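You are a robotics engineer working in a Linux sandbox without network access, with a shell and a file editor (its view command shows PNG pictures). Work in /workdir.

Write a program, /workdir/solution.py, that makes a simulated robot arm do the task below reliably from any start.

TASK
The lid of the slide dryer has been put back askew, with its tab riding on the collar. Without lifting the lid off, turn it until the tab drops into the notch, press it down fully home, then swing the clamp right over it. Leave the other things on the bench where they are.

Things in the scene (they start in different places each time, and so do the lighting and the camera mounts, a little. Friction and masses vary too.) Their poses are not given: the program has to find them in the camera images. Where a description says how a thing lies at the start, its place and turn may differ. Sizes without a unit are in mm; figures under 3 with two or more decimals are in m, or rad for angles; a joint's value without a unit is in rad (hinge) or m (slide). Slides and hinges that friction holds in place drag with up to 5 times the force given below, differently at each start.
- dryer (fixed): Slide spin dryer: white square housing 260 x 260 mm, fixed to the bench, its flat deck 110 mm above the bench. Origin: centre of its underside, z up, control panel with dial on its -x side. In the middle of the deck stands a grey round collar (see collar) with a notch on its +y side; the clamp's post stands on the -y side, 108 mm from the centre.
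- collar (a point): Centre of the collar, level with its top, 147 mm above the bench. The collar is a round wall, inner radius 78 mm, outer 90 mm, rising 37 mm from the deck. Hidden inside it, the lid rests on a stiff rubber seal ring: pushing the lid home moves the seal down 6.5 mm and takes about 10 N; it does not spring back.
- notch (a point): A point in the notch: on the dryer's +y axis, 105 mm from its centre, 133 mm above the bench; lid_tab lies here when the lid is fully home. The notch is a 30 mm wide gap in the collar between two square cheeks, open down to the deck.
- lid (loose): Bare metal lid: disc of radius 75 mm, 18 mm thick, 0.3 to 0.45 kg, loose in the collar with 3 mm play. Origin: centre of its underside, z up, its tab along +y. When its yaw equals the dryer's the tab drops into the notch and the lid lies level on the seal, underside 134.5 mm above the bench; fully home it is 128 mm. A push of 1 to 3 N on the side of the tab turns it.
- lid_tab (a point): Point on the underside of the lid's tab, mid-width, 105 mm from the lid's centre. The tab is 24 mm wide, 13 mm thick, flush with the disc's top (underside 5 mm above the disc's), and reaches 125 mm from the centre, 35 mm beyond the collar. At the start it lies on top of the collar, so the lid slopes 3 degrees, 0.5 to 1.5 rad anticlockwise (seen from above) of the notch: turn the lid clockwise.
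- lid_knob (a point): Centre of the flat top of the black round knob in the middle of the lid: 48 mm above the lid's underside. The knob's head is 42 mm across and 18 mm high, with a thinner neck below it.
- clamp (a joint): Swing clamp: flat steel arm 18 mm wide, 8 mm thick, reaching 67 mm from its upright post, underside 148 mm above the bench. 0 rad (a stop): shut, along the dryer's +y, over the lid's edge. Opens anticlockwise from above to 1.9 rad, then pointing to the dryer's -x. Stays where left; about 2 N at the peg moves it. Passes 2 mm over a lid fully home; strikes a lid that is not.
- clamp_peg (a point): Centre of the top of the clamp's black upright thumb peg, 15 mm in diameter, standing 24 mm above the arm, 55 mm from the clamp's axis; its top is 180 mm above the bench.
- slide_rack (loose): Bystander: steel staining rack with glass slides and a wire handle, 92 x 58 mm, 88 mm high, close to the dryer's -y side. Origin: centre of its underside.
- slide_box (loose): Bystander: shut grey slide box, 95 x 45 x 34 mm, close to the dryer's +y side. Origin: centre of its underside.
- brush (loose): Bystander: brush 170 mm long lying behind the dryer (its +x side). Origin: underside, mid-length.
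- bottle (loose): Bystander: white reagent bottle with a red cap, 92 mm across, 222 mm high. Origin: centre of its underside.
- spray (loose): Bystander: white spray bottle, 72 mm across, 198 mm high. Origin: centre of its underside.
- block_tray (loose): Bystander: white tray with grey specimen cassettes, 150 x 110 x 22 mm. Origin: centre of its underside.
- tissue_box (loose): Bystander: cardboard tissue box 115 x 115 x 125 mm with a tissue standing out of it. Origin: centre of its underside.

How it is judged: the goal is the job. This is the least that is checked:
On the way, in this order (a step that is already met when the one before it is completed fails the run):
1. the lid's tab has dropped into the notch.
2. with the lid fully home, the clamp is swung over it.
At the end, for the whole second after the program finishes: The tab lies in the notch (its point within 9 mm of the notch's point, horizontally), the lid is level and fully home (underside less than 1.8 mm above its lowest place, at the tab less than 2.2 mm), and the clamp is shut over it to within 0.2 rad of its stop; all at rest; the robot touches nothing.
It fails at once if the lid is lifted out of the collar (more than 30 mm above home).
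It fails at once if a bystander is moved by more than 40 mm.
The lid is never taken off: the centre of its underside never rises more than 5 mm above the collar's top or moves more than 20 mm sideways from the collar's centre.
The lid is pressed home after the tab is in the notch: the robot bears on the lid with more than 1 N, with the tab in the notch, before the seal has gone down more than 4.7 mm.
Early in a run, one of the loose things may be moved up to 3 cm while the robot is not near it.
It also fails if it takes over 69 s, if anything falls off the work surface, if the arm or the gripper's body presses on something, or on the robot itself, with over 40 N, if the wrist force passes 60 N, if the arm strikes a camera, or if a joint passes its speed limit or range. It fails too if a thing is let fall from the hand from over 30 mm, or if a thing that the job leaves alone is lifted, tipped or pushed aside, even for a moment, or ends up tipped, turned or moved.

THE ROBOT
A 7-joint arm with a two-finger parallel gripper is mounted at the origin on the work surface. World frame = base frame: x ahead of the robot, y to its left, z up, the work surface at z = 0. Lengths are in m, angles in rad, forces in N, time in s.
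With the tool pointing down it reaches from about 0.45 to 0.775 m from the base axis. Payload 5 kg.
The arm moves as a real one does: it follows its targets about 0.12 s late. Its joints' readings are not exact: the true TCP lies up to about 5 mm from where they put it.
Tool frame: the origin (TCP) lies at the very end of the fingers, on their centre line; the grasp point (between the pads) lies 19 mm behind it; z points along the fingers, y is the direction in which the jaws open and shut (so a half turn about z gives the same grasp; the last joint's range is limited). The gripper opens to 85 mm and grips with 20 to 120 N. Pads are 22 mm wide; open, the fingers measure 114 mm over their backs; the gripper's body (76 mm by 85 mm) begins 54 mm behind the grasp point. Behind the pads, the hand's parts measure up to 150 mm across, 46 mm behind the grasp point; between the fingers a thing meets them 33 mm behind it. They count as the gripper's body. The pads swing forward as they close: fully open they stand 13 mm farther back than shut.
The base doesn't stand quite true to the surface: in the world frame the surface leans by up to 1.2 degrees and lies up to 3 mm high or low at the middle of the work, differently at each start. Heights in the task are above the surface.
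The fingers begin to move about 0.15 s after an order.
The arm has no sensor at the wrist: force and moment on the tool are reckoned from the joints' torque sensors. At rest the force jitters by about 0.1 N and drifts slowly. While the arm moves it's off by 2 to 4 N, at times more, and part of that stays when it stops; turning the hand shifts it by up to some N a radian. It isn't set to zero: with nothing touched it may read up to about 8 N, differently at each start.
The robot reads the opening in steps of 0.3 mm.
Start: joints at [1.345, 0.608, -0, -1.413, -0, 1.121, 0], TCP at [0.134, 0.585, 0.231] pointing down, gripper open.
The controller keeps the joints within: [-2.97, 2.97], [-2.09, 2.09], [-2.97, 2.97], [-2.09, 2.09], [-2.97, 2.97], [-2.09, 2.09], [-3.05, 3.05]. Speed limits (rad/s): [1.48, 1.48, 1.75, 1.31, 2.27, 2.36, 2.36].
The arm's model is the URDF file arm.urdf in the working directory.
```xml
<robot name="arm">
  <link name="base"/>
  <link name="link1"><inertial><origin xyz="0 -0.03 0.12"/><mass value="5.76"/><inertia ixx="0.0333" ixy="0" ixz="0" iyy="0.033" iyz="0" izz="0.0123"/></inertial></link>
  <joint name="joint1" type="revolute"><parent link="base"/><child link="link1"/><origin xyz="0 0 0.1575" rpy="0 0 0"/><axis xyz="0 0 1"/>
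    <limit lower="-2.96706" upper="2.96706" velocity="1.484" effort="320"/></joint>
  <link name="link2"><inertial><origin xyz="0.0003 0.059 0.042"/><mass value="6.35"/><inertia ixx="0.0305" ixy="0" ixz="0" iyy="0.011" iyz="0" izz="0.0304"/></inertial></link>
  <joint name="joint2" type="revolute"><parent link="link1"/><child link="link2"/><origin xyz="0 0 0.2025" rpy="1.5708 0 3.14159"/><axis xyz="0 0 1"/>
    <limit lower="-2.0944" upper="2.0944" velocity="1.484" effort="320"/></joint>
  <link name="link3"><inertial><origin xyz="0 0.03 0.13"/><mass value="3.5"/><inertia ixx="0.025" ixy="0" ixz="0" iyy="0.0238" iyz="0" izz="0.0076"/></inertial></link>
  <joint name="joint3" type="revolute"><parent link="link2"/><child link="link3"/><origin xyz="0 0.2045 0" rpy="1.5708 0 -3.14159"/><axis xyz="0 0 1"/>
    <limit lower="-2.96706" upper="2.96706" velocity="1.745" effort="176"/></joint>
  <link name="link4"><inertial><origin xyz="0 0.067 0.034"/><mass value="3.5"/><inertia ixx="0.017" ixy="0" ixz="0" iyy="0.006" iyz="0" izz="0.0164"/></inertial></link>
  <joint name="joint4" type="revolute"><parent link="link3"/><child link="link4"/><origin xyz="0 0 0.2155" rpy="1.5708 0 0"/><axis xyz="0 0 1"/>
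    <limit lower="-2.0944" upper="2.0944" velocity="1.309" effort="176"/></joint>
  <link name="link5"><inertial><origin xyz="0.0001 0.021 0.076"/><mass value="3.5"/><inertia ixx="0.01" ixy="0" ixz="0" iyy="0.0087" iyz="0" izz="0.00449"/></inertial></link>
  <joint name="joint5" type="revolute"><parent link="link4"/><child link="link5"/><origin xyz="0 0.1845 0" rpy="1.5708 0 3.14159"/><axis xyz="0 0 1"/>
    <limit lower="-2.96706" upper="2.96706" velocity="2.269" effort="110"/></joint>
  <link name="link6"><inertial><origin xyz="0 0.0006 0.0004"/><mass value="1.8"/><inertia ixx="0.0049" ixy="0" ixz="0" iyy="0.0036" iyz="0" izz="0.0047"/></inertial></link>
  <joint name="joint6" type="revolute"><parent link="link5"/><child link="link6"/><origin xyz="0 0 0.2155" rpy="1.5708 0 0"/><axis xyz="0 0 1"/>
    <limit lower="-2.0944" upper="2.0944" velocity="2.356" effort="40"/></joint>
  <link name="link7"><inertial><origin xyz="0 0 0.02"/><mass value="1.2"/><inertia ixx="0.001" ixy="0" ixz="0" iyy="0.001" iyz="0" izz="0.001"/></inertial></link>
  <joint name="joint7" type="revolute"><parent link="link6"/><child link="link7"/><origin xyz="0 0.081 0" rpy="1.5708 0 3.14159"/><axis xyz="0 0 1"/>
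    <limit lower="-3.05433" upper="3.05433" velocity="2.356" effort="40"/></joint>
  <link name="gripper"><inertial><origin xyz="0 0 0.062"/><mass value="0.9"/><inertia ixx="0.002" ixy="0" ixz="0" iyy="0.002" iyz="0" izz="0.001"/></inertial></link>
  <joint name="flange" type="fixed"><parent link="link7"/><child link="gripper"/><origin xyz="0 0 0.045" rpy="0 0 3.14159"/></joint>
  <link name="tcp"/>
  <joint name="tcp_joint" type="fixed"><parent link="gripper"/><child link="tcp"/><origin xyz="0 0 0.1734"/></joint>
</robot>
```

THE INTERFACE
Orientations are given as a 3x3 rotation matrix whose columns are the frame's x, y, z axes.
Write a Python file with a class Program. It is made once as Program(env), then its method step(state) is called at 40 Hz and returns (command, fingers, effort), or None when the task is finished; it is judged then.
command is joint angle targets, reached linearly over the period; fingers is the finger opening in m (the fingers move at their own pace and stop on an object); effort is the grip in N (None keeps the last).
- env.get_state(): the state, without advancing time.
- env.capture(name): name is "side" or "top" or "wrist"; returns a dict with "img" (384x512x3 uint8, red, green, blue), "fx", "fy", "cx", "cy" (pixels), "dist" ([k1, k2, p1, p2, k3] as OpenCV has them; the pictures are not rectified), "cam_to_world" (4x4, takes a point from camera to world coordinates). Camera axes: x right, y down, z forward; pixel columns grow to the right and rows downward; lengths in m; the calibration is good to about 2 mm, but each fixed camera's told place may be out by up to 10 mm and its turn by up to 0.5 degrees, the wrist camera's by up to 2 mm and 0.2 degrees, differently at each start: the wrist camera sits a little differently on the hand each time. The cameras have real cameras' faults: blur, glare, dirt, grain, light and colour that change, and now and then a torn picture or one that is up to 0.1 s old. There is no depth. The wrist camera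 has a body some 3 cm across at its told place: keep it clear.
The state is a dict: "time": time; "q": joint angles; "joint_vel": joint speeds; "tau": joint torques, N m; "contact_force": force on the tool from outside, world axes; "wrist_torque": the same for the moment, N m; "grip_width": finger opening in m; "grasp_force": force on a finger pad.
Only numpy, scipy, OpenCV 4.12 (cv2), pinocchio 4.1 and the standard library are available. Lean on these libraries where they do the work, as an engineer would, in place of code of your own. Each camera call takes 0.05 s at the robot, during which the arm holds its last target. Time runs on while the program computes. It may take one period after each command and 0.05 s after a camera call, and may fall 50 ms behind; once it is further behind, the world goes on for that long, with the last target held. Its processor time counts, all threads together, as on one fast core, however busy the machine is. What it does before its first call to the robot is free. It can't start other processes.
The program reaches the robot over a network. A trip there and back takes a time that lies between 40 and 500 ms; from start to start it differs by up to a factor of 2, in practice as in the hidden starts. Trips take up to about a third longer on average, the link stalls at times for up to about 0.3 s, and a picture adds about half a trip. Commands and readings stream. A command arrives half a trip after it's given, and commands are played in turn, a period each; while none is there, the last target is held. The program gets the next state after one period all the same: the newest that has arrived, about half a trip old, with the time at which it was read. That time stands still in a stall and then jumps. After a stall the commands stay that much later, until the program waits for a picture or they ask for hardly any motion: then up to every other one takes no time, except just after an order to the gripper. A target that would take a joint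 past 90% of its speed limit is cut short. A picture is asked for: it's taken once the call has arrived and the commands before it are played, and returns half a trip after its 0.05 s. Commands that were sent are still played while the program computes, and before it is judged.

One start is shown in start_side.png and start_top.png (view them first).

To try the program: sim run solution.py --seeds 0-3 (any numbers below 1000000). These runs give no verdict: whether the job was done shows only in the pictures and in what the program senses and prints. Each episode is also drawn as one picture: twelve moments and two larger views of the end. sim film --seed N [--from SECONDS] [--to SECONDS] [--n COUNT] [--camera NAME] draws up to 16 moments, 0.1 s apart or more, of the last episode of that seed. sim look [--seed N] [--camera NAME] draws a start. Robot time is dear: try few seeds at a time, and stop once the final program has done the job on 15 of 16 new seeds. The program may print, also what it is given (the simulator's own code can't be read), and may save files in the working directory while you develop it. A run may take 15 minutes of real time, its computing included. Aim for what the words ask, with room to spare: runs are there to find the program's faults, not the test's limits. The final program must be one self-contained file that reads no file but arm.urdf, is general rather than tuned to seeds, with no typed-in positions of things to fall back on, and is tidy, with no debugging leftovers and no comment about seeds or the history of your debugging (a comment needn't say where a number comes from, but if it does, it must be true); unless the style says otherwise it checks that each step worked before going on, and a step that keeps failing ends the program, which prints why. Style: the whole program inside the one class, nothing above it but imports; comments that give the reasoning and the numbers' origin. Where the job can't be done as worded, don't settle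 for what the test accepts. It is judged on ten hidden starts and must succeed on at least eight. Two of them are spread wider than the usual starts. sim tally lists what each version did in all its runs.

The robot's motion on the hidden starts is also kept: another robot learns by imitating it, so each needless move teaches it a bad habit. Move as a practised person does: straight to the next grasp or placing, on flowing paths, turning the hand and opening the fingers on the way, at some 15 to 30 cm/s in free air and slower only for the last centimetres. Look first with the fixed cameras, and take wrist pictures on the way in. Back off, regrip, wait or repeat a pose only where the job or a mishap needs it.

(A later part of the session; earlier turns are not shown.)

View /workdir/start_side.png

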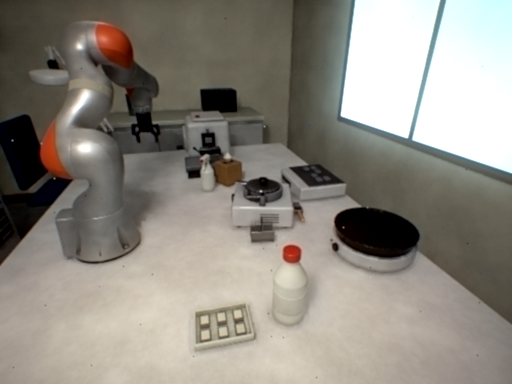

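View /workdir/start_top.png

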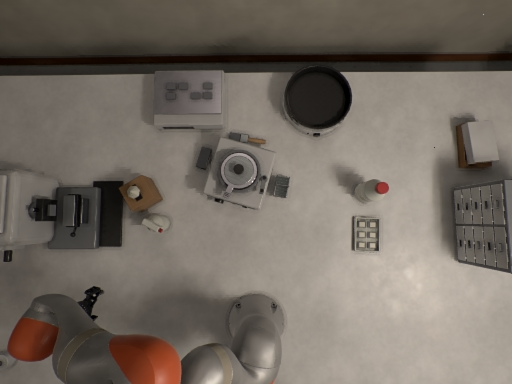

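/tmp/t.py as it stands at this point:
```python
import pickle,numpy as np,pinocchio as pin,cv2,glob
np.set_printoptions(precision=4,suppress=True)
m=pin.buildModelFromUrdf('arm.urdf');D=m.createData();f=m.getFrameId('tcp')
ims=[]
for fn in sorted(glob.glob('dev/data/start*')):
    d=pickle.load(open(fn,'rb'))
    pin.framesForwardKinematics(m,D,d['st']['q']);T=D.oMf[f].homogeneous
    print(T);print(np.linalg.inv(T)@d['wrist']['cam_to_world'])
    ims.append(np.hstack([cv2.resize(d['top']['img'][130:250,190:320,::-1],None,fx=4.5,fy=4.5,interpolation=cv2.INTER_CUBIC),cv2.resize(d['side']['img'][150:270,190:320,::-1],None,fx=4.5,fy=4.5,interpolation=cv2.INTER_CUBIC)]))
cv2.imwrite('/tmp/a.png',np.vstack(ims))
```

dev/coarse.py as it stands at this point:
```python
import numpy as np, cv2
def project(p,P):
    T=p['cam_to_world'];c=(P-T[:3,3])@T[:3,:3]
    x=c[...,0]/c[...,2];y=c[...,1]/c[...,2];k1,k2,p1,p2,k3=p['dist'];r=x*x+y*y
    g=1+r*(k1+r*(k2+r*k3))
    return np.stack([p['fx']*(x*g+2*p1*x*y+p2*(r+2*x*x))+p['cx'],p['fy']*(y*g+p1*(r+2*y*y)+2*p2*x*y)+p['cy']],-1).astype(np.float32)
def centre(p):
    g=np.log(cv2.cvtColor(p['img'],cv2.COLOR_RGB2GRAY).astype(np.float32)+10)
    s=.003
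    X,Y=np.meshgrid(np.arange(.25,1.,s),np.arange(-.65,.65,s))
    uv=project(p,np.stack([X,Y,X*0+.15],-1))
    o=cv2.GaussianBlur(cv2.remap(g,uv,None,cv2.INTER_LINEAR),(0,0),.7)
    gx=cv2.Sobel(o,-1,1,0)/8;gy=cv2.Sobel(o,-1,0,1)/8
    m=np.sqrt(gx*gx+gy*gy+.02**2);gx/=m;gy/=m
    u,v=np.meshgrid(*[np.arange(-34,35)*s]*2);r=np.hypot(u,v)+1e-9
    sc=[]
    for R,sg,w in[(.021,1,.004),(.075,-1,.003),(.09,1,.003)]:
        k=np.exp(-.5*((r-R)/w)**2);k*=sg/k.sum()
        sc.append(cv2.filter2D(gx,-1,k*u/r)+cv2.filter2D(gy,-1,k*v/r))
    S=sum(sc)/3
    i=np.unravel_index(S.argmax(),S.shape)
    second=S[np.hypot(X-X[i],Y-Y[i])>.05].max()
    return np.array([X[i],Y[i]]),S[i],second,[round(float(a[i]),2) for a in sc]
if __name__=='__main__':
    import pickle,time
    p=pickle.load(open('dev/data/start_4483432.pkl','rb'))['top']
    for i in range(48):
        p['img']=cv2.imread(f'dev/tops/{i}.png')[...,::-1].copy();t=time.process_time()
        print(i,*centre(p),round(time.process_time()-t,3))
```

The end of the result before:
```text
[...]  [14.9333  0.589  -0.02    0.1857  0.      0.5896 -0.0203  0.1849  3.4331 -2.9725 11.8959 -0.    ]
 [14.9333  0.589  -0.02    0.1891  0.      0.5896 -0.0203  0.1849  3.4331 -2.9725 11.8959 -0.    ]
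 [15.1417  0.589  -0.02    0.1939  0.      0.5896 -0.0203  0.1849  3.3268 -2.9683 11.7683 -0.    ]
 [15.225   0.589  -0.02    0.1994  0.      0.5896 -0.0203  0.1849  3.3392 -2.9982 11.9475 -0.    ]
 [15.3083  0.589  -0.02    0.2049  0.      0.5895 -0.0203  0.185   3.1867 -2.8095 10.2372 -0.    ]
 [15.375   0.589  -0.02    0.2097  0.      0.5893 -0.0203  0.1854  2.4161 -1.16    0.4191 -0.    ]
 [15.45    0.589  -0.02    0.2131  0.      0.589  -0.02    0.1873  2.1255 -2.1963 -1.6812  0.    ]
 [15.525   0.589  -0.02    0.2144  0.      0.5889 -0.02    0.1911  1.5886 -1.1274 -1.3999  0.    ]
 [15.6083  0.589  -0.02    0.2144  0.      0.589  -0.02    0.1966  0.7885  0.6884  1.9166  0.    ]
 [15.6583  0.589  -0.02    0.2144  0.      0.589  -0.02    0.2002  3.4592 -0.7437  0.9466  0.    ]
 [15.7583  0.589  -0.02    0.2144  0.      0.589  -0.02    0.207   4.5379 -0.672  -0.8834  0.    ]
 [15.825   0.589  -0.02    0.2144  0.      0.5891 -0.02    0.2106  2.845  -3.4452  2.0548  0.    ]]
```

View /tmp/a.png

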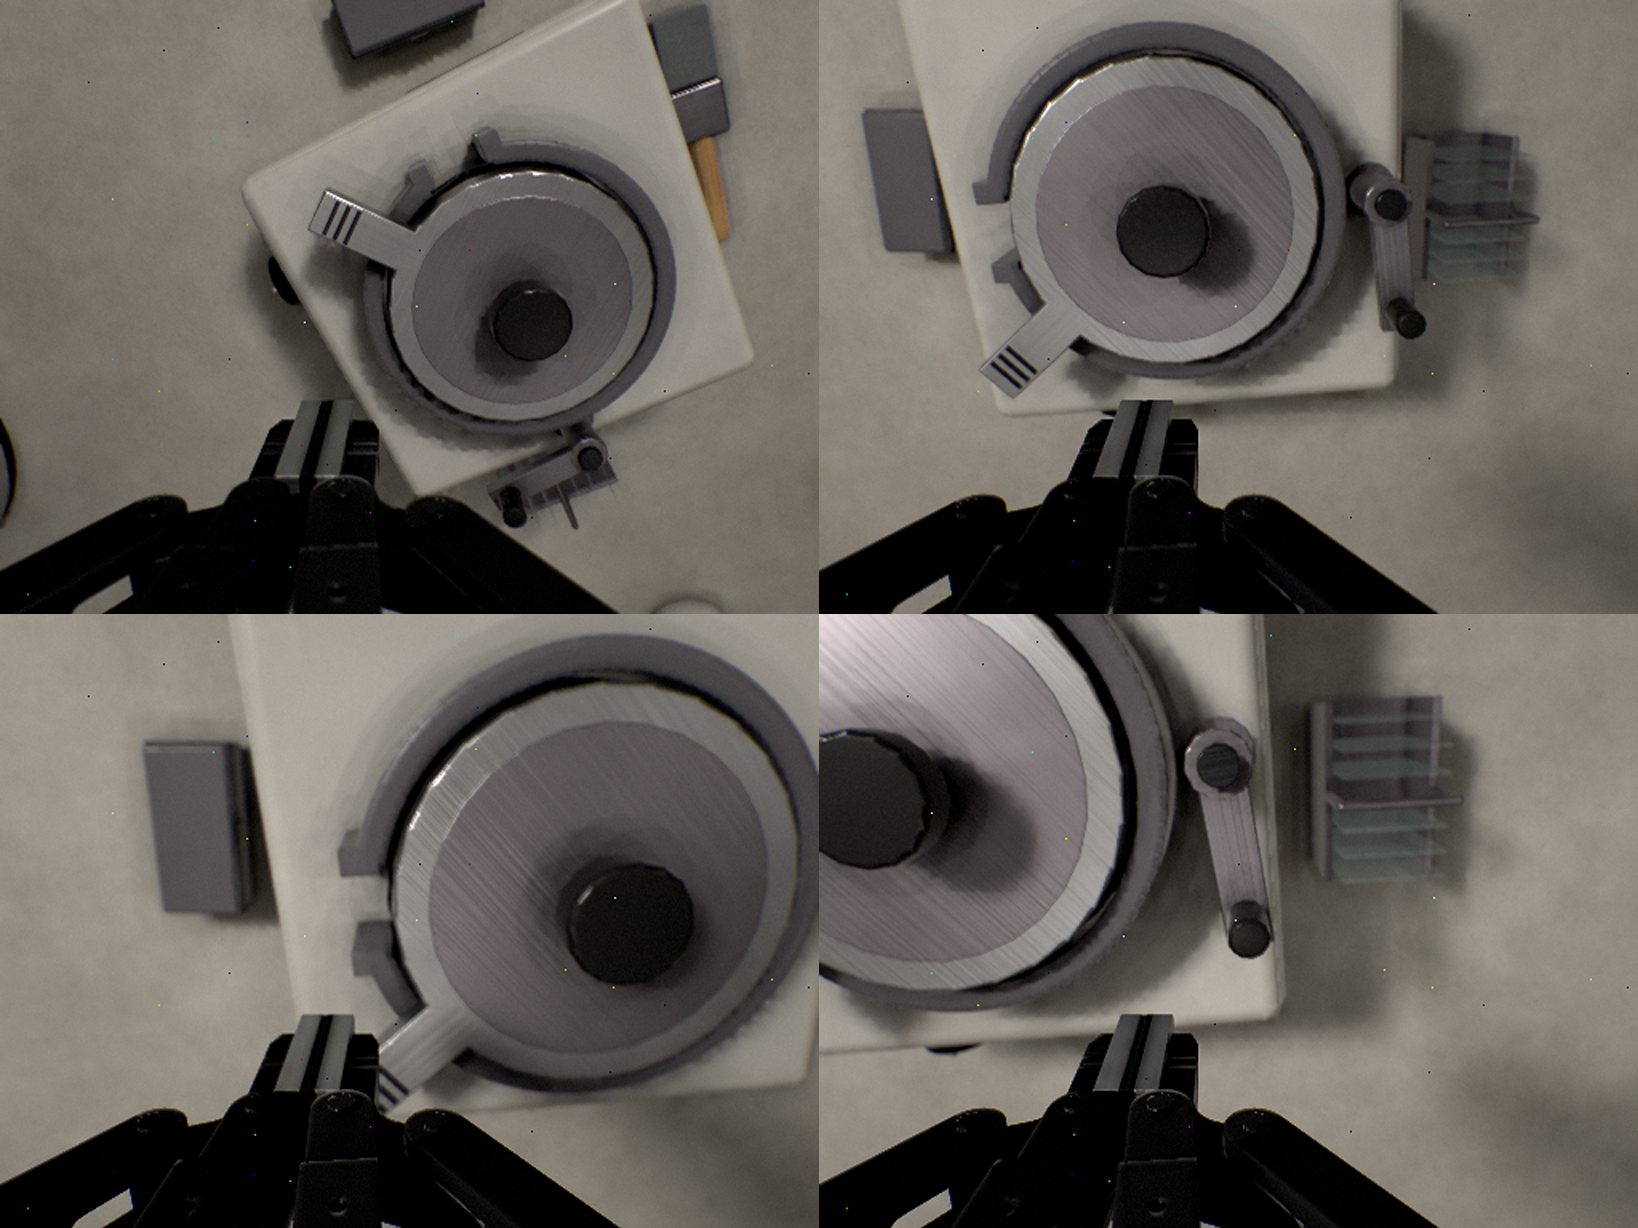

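```bash
cd /workdir; cat > /tmp/t.py <<'E'
import sys;sys.path.insert(0,'dev')
from coarse import *
import pickle,pinocchio as pin
d=pickle.load(open('dev/data/explore.pkl','rb'))
out=[]
for k,z in[(1,.148),(0,.148)]:
    p=d['pics'][k];s=.0004
    u,v=np.meshgrid(np.arange(-400,400)*s,-np.arange(-400,400)*s)
    o=cv2.remap(p['img'][...,::-1].copy(),project(p,np.stack([.589+u,-.02+v,u*0+z],-1)),None,cv2.INTER_CUBIC)
    o=cv2.convertScaleAbs(o,alpha=1.5)
    for r in(21,62,75,90,100,125): cv2.circle(o,(400,400),int(r/.4),(0,255,0),1)
    out.append(o)
cv2.imwrite('/tmp/a.png',np.hstack(out))
m=pin.buildModelFromUrdf('arm.urdf');D=m.createData();f=m.getFrameId('tcp')
pin.framesForwardKinematics(m,D,p['q']);T=D.oMf[f].homogeneous
print(project(p,(np.array([[.011,-.0075,0,1],[.011,.0075,0,1]])@T.T)[:,:3])*1.6)
E
python3 /tmp/t.py
```

View /tmp/a.png

```text
[[298.68478 394.13632]
 [355.6793  394.10718]]
```

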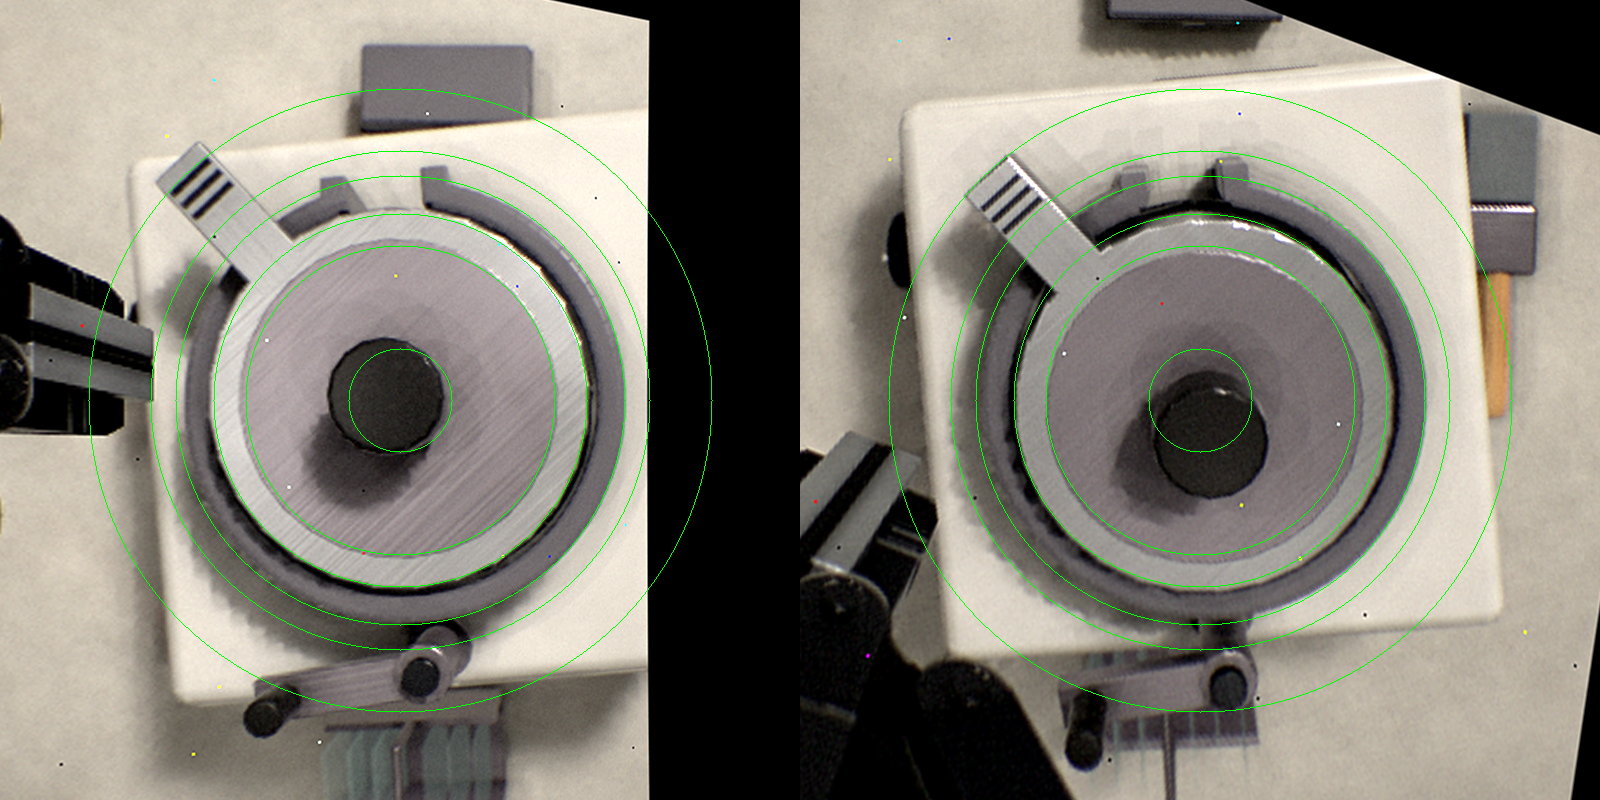

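```bash
cd /workdir; cat > dev/vision.py <<'E'
import cv2
import numpy as np
class V:
    X, Y, Z, YAW, LEAN_X, LEAN_Y, DECK, LID_X, LID_Y, TAB, SLOPE, SINK, CLAMP = range(13)
    SPREAD = np.array([.01, .01, .005, .1, .012, .012, .002, .002, .002, .1, .003, .0005, .1])
    POST = np.array([0, -.108])
    RIDING_SLOPE=.05
    G=dict(cheek=.093,cw=.025,ring=.0625,ringz=.0185,cap=.007,capz=.162,knob=.021,knobz=.047,rim=.075,rimz=.017,peg=.0075,pegz=.179,col=.09,end=.125,half=.012)
    def __init__(self): self.build_outline()
    def build_outline(self):
        G=self.G
        rows, parts = [], []

        def add(part, body, xy, normal, top, foot, sign):
            parts.extend([part] * len(xy))
            rows.append(np.c_[xy, normal, np.tile([top, foot, sign, body], (len(xy), 1))])

        def circle(part, body, centre, radius, count, *wall):
            angle = np.arange(count) * 2 * np.pi / count
            normal = np.c_[np.cos(angle), np.sin(angle)]
            add(part, body, centre + radius * normal, normal, *wall)

        def line(part, body, start, end, normal, count, *wall):
            add(part, body, np.linspace(start, end, count), np.tile(normal, (count, 1)), *wall)

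        dryer, lid, clamp = range(3)
        circle("collar", dryer, (0, 0), G['col'], 72, .147, np.nan, 1)
        circle("post", dryer, self.POST, G['cap'], 12, G['capz'], G['capz']-.002, 1)
        circle("rim", lid, (0, 0), G['rim'], 48, G['rimz'], np.nan, -1)
        circle("ring", lid, (0, 0), G['ring'], 48, G['ringz'], G['ringz'], 0)
        circle("knob", lid, (0, 0), G['knob'], 32, G['knobz'], np.nan, 1)
        circle("peg", clamp, (0, .055), G['peg'], 20, G['pegz'], np.nan, 1)
        line("tab", lid, (-.009, G['end']), (.009, G['end']), (0, 1), 8, .018, .018, 0)
        for s in (-1, 1):
            line("deck", dryer, (s * .13, -.11), (s * .13, .11), (s, 0), 16, .106, np.nan, 0)
            line("deck", dryer, (-.11, s * .13), (.11, s * .13), (0, s), 16, .106, np.nan, 0)
            line("cheek", dryer, (s * .015, .080), (s * .015, .091), (-s, 0), 6, .147, np.nan, 1)
            line("cheek", dryer, (s * .017, G['cheek']), (s * .023, G['cheek']), (0, 1), 4, .147, np.nan, 1)
            line("tab", lid, (s * G['half'], .080), (s * G['half'], .122), (s, 0), 14, .018, .018, 0)
            line("arm", clamp, (s * .009, .016), (s * .009, .045), (s, 0), 8, .156, np.nan, 0)
        self.outline, self.parts = np.vstack(rows), np.array(parts)

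    @staticmethod
    def turn(points, angle):
        c, s = np.cos(angle), np.sin(angle)
        x, y, z = np.moveaxis(np.asarray(points, float), -1, 0)
        return np.stack(np.broadcast_arrays(c * x - s * y, s * x + c * y, z), -1)

    def to_world(self, pose, points):
        x, y, z = np.moveaxis(self.turn(points, pose[self.YAW]), -1, 0)
        a, b, up = pose[self.LEAN_X], pose[self.LEAN_Y], z - .147
        return np.stack([pose[self.X] + x - a * up, pose[self.Y] + y - b * up,
                         pose[self.Z] + z + a * x + b * y], -1)

    def place(self, pose, points, body):
        x, y, z = np.moveaxis(points, -1, 0)
        slope = pose[self.SLOPE]
        lid = np.stack(np.broadcast_arrays(x, y - slope * z, z + slope * (y + .073)), -1)
        lid = self.turn(lid, pose[self.TAB]) + np.stack([pose[self.LID_X], pose[self.LID_Y], .1345 - pose[self.SINK]], -1)
        clamp = self.turn(points, pose[self.CLAMP]) + [*self.POST, 0]
        body = body[:, None]
        return self.to_world(pose, np.where(body == 1, lid, np.where(body == 2, clamp, points)))

    @staticmethod
    def project(pic, points):
        frame = pic["cam_to_world"]
        local = (points - frame[:3, 3]) @ frame[:3, :3]
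        x, y = np.clip(np.moveaxis(local[..., :2] / local[..., 2:], -1, 0), -1.2, 1.2)
        k1, k2, p1, p2, k3 = pic["dist"]
        r2 = x * x + y * y
        gain = 1 + r2 * (k1 + r2 * (k2 + r2 * k3))
        u = x * gain + 2 * p1 * x * y + p2 * (r2 + 2 * x * x)
        v = y * gain + 2 * p2 * x * y + p1 * (r2 + 2 * y * y)
        return np.stack([pic["fx"] * u + pic["cx"], pic["fy"] * v + pic["cy"]], -1)

    @staticmethod
    def sample(image, pixels):
        return cv2.remap(image, pixels.astype(np.float32), None, cv2.INTER_LINEAR)

    def prepare(self, pic, name):
        grey = cv2.cvtColor(pic["img"], cv2.COLOR_RGB2GRAY)
        pic["log"] = cv2.GaussianBlur(np.log(grey.astype(np.float32) + 15), (0, 0), .7)
        clear = np.zeros(grey.shape, np.float32)
        clear[6:-6, 6:-6] = 1
        if name == "wrist":
            clear[240:, 150:248] = clear[296:] = 0
        pic["clear"] = clear
        return pic

    @staticmethod
    def edge_directions(image, blur, floor):
        image = cv2.GaussianBlur(image, (0, 0), blur)
        slope = np.dstack([cv2.Sobel(image, -1, 1, 0), cv2.Sobel(image, -1, 0, 1)]) / 8
        return slope / np.sqrt((slope ** 2).sum(-1, keepdims=True) + floor ** 2)

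    def draw(self, pic, poses, parts):
        chosen = np.isin(self.parts, parts)
        x, y, nx, ny, top, foot, sign, body = self.outline[chosen].T
        pose = np.atleast_2d(poses).T[..., None]
        outward = np.c_[nx, ny, 0 * nx]
        points = np.c_[x, y, top] + (pose[self.DECK] * (self.parts[chosen] == "deck"))[..., None] * outward
        edge, beyond = self.place(pose, points, body), self.place(pose, points + .001 * outward, body)
        along = self.place(pose, points + .001 * np.c_[-ny, nx, 0 * nx], body)
        pixel = self.project(pic, edge)
        tangent = self.project(pic, along) - pixel
        normal = np.stack([-tangent[..., 1], tangent[..., 0]], -1)
        normal /= np.linalg.norm(normal, axis=-1, keepdims=True) + 1e-9
        facing = ((beyond - edge) * (pic["cam_to_world"][:3, 3] - edge)).sum(-1) > .001*.005
        seen = (self.sample(pic["clear"], pixel) > .99) & ~(facing & np.isnan(foot))
        return pixel, normal, seen, sign

    def find_centre(self, pic, around, reach):
        cell = .003
        x, y = np.meshgrid(*[np.arange(c - r - .1, c + r + .1, cell) for c, r in zip(around, reach)])
        u, v = np.meshgrid(*[np.arange(-33, 34) * cell] * 2)
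        distance = np.hypot(u, v) + 1e-9
        score = 0
        for radius, height, sign in ((.021, .184, 1), (.075, .155, -1), (.090, .147, 1)):
            plan = self.sample(pic["log"], self.project(pic, np.dstack([x, y, 0 * x + height])))
            edges = self.edge_directions(plan, .5, .015)
            ring = np.exp(-.5 * ((distance - radius) / cell) ** 2)
            ring *= sign / (3 * ring.sum() * distance)
            score += cv2.filter2D(edges[..., 0], -1, ring * u) + cv2.filter2D(edges[..., 1], -1, ring * v)
        best = score.argmax()
        return x.flat[best], y.flat[best], score.flat[best]

    def scan(self, pic, pose, index, values, groups):
        poses = np.tile(pose, (len(values), 1))
        poses[:, index] = values
        edges = self.edge_directions(pic["log"], .7, .015)
        score = 0
        for part in groups:
            pixel, normal, seen, sign = self.draw(pic, poses, [part])
            across = (self.sample(edges, pixel) * normal).sum(-1)
            agree = np.where(sign == 0, across**2, sign * across)
            score += (agree * seen).sum(1) / (seen.sum(1) + 3)
        self.last_scan=score
        return poses[score.argmax()]

    def fit(self, pic, pose, spread, parts, reaches):
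        prior = pose.copy()
        names = self.parts[np.isin(self.parts, parts)]
        for reach in reaches:
            nudged = pose + np.vstack([0 * pose, 1e-3 * np.diag(spread)])
            pixel, normal, seen, sign = self.draw(pic, nudged, parts)
            jacobian = ((pixel[1:] - pixel[0]) * normal[0]).sum(-1).T / 1e-3
            steps = np.arange(-reach - .75, reach + 1, .25)
            profile = self.sample(pic["log"], pixel[0][:, None] + steps[:, None] * normal[0][:, None])
            rise = profile[:, 6:] - profile[:, :-6]
            steps = steps[3:-3]
            strength = np.where(sign[:, None] == 0, abs(rise), sign[:, None] * rise)
            best = (strength * np.exp(-.5 * (steps / reach) ** 2)).argmax(1)
            miss = steps[best]
            strength = strength[np.arange(len(best)), best]
            found = seen[0] & (strength > .015) & (abs(miss) < reach)
            change = np.zeros(len(pose))
            for scale in np.geomspace(reach / 2, .6, 5):
                weight = found * np.minimum(strength / .06, 1) / (1 + ((miss - jacobian @ change) / scale) ** 2)**2
                change = np.linalg.solve((jacobian.T * weight) @ jacobian + np.eye(len(pose)),
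                                         (jacobian.T * weight) @ miss + (prior - pose) / spread)
            pose = pose + change * spread
        hit = found & (abs(miss - jacobian @ change) < 1.2)
        self.dbg=(pixel[0],normal[0],seen[0],hit,miss - jacobian @ change,names)
        return pose, {part: hit[names == part].sum() / max(seen[0][names == part].sum(), 4) for part in parts}

    def survey(self, pic, around, reach):
        pose = np.zeros(13)
        pose[self.X], pose[self.Y], score = self.find_centre(pic, around, reach)
        pose[self.SINK]=-.0036
        pose, _ = self.fit(pic, pose, self.SPREAD, ["collar", "rim", "knob"], (5, 3))
        pose[self.SINK], pose[self.SLOPE] = 0, self.RIDING_SLOPE
        circle = np.arange(-np.pi, np.pi, .012)
        pose = self.scan(pic, pose, self.TAB, circle, ["tab"])
        self.s1=self.last_scan
        pose, _ = self.fit(pic, pose, self.SPREAD, ["collar", "rim", "ring", "knob", "tab"], (3, 2))
        yaw = self.scan(pic, pose, self.YAW, circle, ["deck", "cheek", "post"])[self.YAW]
        self.s2=self.last_scan
        pose[self.YAW] = yaw
        pose[self.TAB] = (pose[self.TAB] - yaw + np.pi) % (2 * np.pi) - np.pi
        pose[[self.LID_X, self.LID_Y]] = self.turn([pose[self.LID_X], pose[self.LID_Y], 0], -yaw)[:2]
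        pose = self.scan(pic, pose, self.CLAMP, np.arange(0, 2.05, .02), ["peg", "arm"])
        return *self.fit(pic, pose, self.SPREAD, sorted(set(self.parts)), (4, 2, 2)),score
def overlay(v,pic,k=1.6):
    im=cv2.resize(pic['img'][...,::-1],None,fx=k,fy=k,interpolation=cv2.INTER_CUBIC)
    px,n,seen,hit,res,names=v.dbg
    for p,s,h in zip(px,seen,hit):
        if s: cv2.circle(im,tuple(int(a) for a in ((p+.5)*k-.5)*16),16,(0,255,0) if h else (0,0,255),-1,cv2.LINE_AA,4)
    return im
def margin(s,w=15):
    i=s.argmax();d=abs((np.arange(len(s))-i+len(s)//2)%len(s)-len(s)//2);return round(s[i],2),round(s[d>w].max(),2)
E
cat > /tmp/t.py <<'E'
import sys;sys.path.insert(0,'dev')
from vision import *
import pickle,time
np.set_printoptions(precision=4,suppress=True,linewidth=200,legacy='1.25')
d=pickle.load(open('dev/data/explore.pkl','rb'));v=V();I=[]
for p in d['pics']:
    t=time.process_time();v.prepare(p,'wrist');pose,q,sc=v.survey(p,(.589,-.029),(.04,.04));print(pose,sc,margin(v.s1),margin(v.s2),time.process_time()-t)
    px,n,seen,hit,res,names=v.dbg
    print('   ',{str(k):(round(q[k],2),round(np.median(res[seen&(names==k)]),2)) for k in q if (seen&(names==k)).any()});I.append(overlay(v,p))
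cv2.imwrite('/tmp/a.png',np.vstack([np.hstack(I[:2]),np.hstack([I[2],I[4]])]))
p=d['top']
for i in range(48):
    p['img']=cv2.imread(f'dev/tops/{i}.png')[...,::-1].copy();t=time.process_time()
    v.prepare(p,'top');pose,q,sc=v.survey(p,(.6,0),(.25,.5));print(i,pose[[0,1,2,3,9,12]],round(sc,2),margin(v.s1,25),margin(v.s2),round(time.process_time()-t,2))
E
python3 /tmp/t.py
```

View /tmp/a.png

```text
[ 0.5903 -0.0204 -0.0034  0.0789  0.0187  0.0038 -0.0013 -0.0001 -0.0001  0.6672  0.0488  0.0001  0.6461] 0.623701 (0.74, 0.47) (1.4, 1.08) 0.06855286799999999
    {'arm': (0.75, 0.62), 'collar': (0.62, 0.25), 'deck': (0.81, -0.05), 'knob': (0.94, -0.24), 'peg': (1.0, 0.12), 'post': (0.67, 0.83), 'rim': (1.0, -0.21), 'ring': (0.88, 0.05), 'tab': (0.86, -0.23)}
[ 0.5894 -0.0204 -0.0035  0.0863  0.0194  0.012  -0.0018 -0.0005  0.0006  0.6622  0.0509  0.0001  1.6551] 0.5456775 (0.73, 0.35) (1.87, 1.08) 0.06506521399999998
    {'arm': (1.0, -0.15), 'cheek': (1.0, 0.43), 'collar': (0.68, 0.16), 'deck': (0.87, -0.1), 'knob': (0.91, -0.51), 'peg': (1.0, 0.14), 'post': (0.83, 0.44), 'rim': (0.94, -0.17), 'ring': (0.92, -0.0), 'tab': (0.67, -0.03)}
[ 0.5898 -0.0205 -0.0036  0.0887  0.0187  0.0065 -0.0003 -0.0005  0.0003  0.6512  0.0503 -0.0001  0.3882] 0.5804359 (0.68, 0.5) (1.46, 0.94) 0.06610794799999997
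    {'arm': (0.5, 0.04), 'cheek': (1.0, 0.56), 'collar': (0.88, -0.04), 'deck': (1.0, 0.01), 'knob': (0.89, -0.56), 'peg': (0.8, 0.0), 'rim': (0.92, -0.02), 'ring': (0.9, 0.02), 'tab': (1.0, 0.16)}
[ 0.5886 -0.035  -0.0004  3.0581 -0.0022  0.002   0.0004  0.0013  0.0003  0.2285  0.0498  0.0001  0.    ] 0.33523485 (0.45, 0.33) (0.84, 0.79) 0.06713638899999996
    {'cheek': (0.79, -0.01), 'collar': (0.62, -0.29), 'deck': (0.59, 0.06), 'knob': (0.43, -0.1), 'rim': (0.43, 1.11), 'ring': (0.62, 0.38), 'tab': (0.67, -0.17)}
[ 0.5891 -0.0205 -0.0005  0.0815 -0.0156 -0.0007 -0.0006 -0.0002  0.0002  2.7074  0.0503 -0.0003  1.6266] 0.40098804 (0.3, 0.27) (1.71, 0.69) 0.06737003799999997
    {'arm': (1.0, 0.0), 'cheek': (0.71, -0.11), 'collar': (0.63, -0.03), 'deck': (0.55, -0.67), 'knob': (0.5, 0.01), 'post': (0.67, -0.31), 'rim': (0.77, 0.09), 'ring': (0.69, -0.03), 'tab': (0.65, 0.03)}
0 [ 0.5345 -0.0114  0.0065 -0.4648  1.2318  1.5424] 0.83 (0.58, 0.53) (2.18, 1.25) 0.11
1 [ 0.6215  0.0415 -0.0033  0.4885  0.9014  1.5148] 0.79 (0.58, 0.5) (2.17, 1.42) 0.1
2 [ 0.5744  0.0507 -0.0031 -0.4009  0.5439  1.3627] 0.77 (0.65, 0.6) (2.15, 1.37) 0.09
3 [ 0.5872 -0.0281 -0.0017  0.078   0.663   1.6286] 0.74 (0.64, 0.54) (2.27, 1.54) 0.1
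4 [ 0.5628 -0.0737 -0.0052 -0.4191  0.669   1.7528] 0.85 (0.55, 0.47) (1.56, 1.24) 0.1
5 [ 0.6686  0.0317 -0.0004 -0.1819  0.5455  1.2282] 0.81 (0.67, 0.5) (2.21, 1.44) 0.1
6 [ 0.631  -0.0313 -0.0016 -0.1389  0.8415  1.6592] 0.87 (0.66, 0.6) (1.78, 1.33) 0.1
7 [ 0.5787  0.1766 -0.0003 -0.2684  1.3065  1.7137] 0.82 (0.69, 0.39) (2.06, 1.47) 0.1
8 [0.6083 0.2641 0.0017 0.2615 0.906  1.3377] 0.87 (0.66, 0.53) (1.75, 1.5) 0.1
9 [ 0.6165 -0.0135 -0.0032 -1.3979 -1.45    0.8252] 0.77 (0.57, 0.57) (1.74, 1.34) 0.1
10 [ 0.6126 -0.0618 -0.0039 -0.3646  3.127   1.4387] 0.83 (0.58, 0.57) (1.86, 1.54) 0.1
11 [ 0.4968 -0.01   -0.0112 -0.445   0.6262  1.8267] 0.86 (0.61, 0.46) (1.84, 1.38) 0.1
12 [ 0.5974  0.1539  0.0025 -0.3056  0.6116  1.8338] 0.9 (0.79, 0.52) (2.29, 1.13) 0.1
13 [ 0.5844  0.1529 -0.0029 -0.2169  0.3309  1.8121] 0.73 (0.47, 0.38) (1.97, 1.29) 0.1
14 [ 0.5335 -0.0912 -0.0042  0.3586  1.2266  1.5039] 0.83 (0.55, 0.48) (1.6, 1.47) 0.1
15 [ 0.5703  0.1711 -0.0029 -0.4374  0.8252  1.4703] 0.87 (0.67, 0.51) (2.08, 1.18) 0.1
16 [ 0.6    -0.1333 -0.0063 -0.1124  3.1073  1.1694] 0.81 (0.65, 0.56) (1.99, 1.41) 0.1
17 [ 0.5089  0.0127 -0.0028 -0.1211  1.1038  1.6503] 0.79 (0.66, 0.43) (2.2, 1.3) 0.1
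18 [ 0.6282  0.1002 -0.0006 -0.4349  1.0787  1.5091] 0.8 (0.64, 0.47) (1.87, 1.48) 0.1
19 [ 0.5532  0.0171 -0.0026 -0.4201  1.0395  1.4073] 0.85 (0.69, 0.52) (2.12, 1.42) 0.1
20 [ 0.5425  0.05   -0.004   0.0385  1.4916  1.6566] 0.85 (0.63, 0.58) (1.55, 1.44) 0.1
21 [ 0.5477  0.1327  0.0018 -0.3722  0.5944  1.8855] 0.73 (0.66, 0.52) (1.93, 1.28) 0.1
22 [ 0.609  -0.0186  0.0043  0.1941  1.3256  0.8181] 0.88 (0.67, 0.51) (2.07, 1.65) 0.1
23 [ 0.5054  0.1585 -0.0011 -0.3759  0.6999  1.6599] 0.84 (0.63, 0.45) (1.97, 0.93) 0.09
24 [ 0.4762  0.0441 -0.0024 -0.0005  0.5805  1.6535] 0.74 (0.6, 0.44) (2.3, 1.43) 0.1
25 [ 0.5802 -0.1294 -0.004  -0.0641  1.2741  1.2106] 0.77 (0.83, 0.54) (1.83, 1.44) 0.1
26 [ 0.4788 -0.1612 -0.0035  0.2018  0.681   1.5291] 0.8 (0.61, 0.54) (1.4, 1.18) 0.1
27 [ 0.5759 -0.0098 -0.005  -0.1418  0.656   1.0347] 0.78 (0.68, 0.54) (1.84, 1.57) 0.1
28 [ 0.5027  0.1776 -0.0031 -0.4477  1.4333  1.5033] 0.85 (0.83, 0.48) (2.11, 1.35) 0.1
29 [ 0.5685 -0.0666  0.0017 -0.1815  0.8747  0.8076] 0.84 (0.67, 0.43) (2.25, 1.41) 0.1
30 [ 0.5623  0.0428 -0.0001  0.141   0.6096  1.4779] 0.84 (0.64, 0.59) (1.81, 1.17) 0.1
31 [ 0.5621 -0.0945 -0.0078 -0.0261  0.6744  1.8719] 0.84 (0.64, 0.5) (1.82, 1.47) 0.1
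32 [ 0.6033  0.1262  0.0027 -0.1322  1.167   1.7565] 0.76 (0.52, 0.45) (1.95, 1.48) 0.1
33 [ 0.5054  0.1352  0.0062 -0.2422  2.6532  1.3519] 0.82 (0.52, 0.51) (2.3, 1.49) 0.1
34 [ 0.6253  0.063  -0.0045  0.1505  1.4095  1.5218] 0.88 (0.75, 0.53) (2.09, 1.35) 0.1
35 [ 0.5674 -0.0949  0.0012 -1.1908 -3.2063  0.8355] 0.88 (0.64, 0.54) (1.31, 1.12) 0.1
36 [ 0.6486  0.0185  0.0025 -0.1002  1.3934  1.3913] 0.81 (0.75, 0.6) (1.61, 1.56) 0.09
37 [ 0.6372 -0.0286 -0.0019  0.2481  0.5596  1.2996] 0.8 (0.63, 0.5) (2.25, 1.36) 0.1
38 [ 0.5855  0.0309 -0.0022  0.1443  1.2391  1.4705] 0.86 (0.55, 0.49) (2.13, 1.3) 0.09
39 [ 0.5822 -0.0676 -0.0065 -0.1625  0.726   1.8004] 0.81 (0.71, 0.41) (1.71, 1.17) 0.1
40 [ 0.5002 -0.001  -0.0054 -0.4145  0.8435  1.5541] 0.82 (0.59, 0.47) (2.19, 1.36) 0.1
41 [0.5527 0.1673 0.0077 0.3409 1.1133 1.4628] 0.85 (0.68, 0.5) (1.95, 1.42) 0.1
42 [ 0.6506 -0.0325  0.0023  0.1897  1.2953  1.2857] 0.82 (0.82, 0.49) (1.76, 1.73) 0.1
43 [ 0.5407 -0.1154  0.0018  0.3392  0.7669  1.4609] 0.8 (0.57, 0.56) (1.96, 1.18) 0.1
44 [ 0.6257 -0.0284 -0.0036  0.5191  0.8481  1.6041] 0.74 (0.66, 0.5) (1.77, 1.33) 0.1
45 [ 0.5098 -0.1119  0.0053  0.3299  1.1041  1.4279] 0.87 (0.57, 0.5) (1.32, 1.19) 0.1
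46 [ 0.5512 -0.0994 -0.0011  0.1448 -3.1378  1.4875] 0.85 (0.49, 0.47) (1.86, 1.24) 0.1
47 [ 0.5972  0.0683  0.0024 -0.4358  0.5471  1.778 ] 0.72 (0.67, 0.4) (2.23, 1.27) 0.1
```

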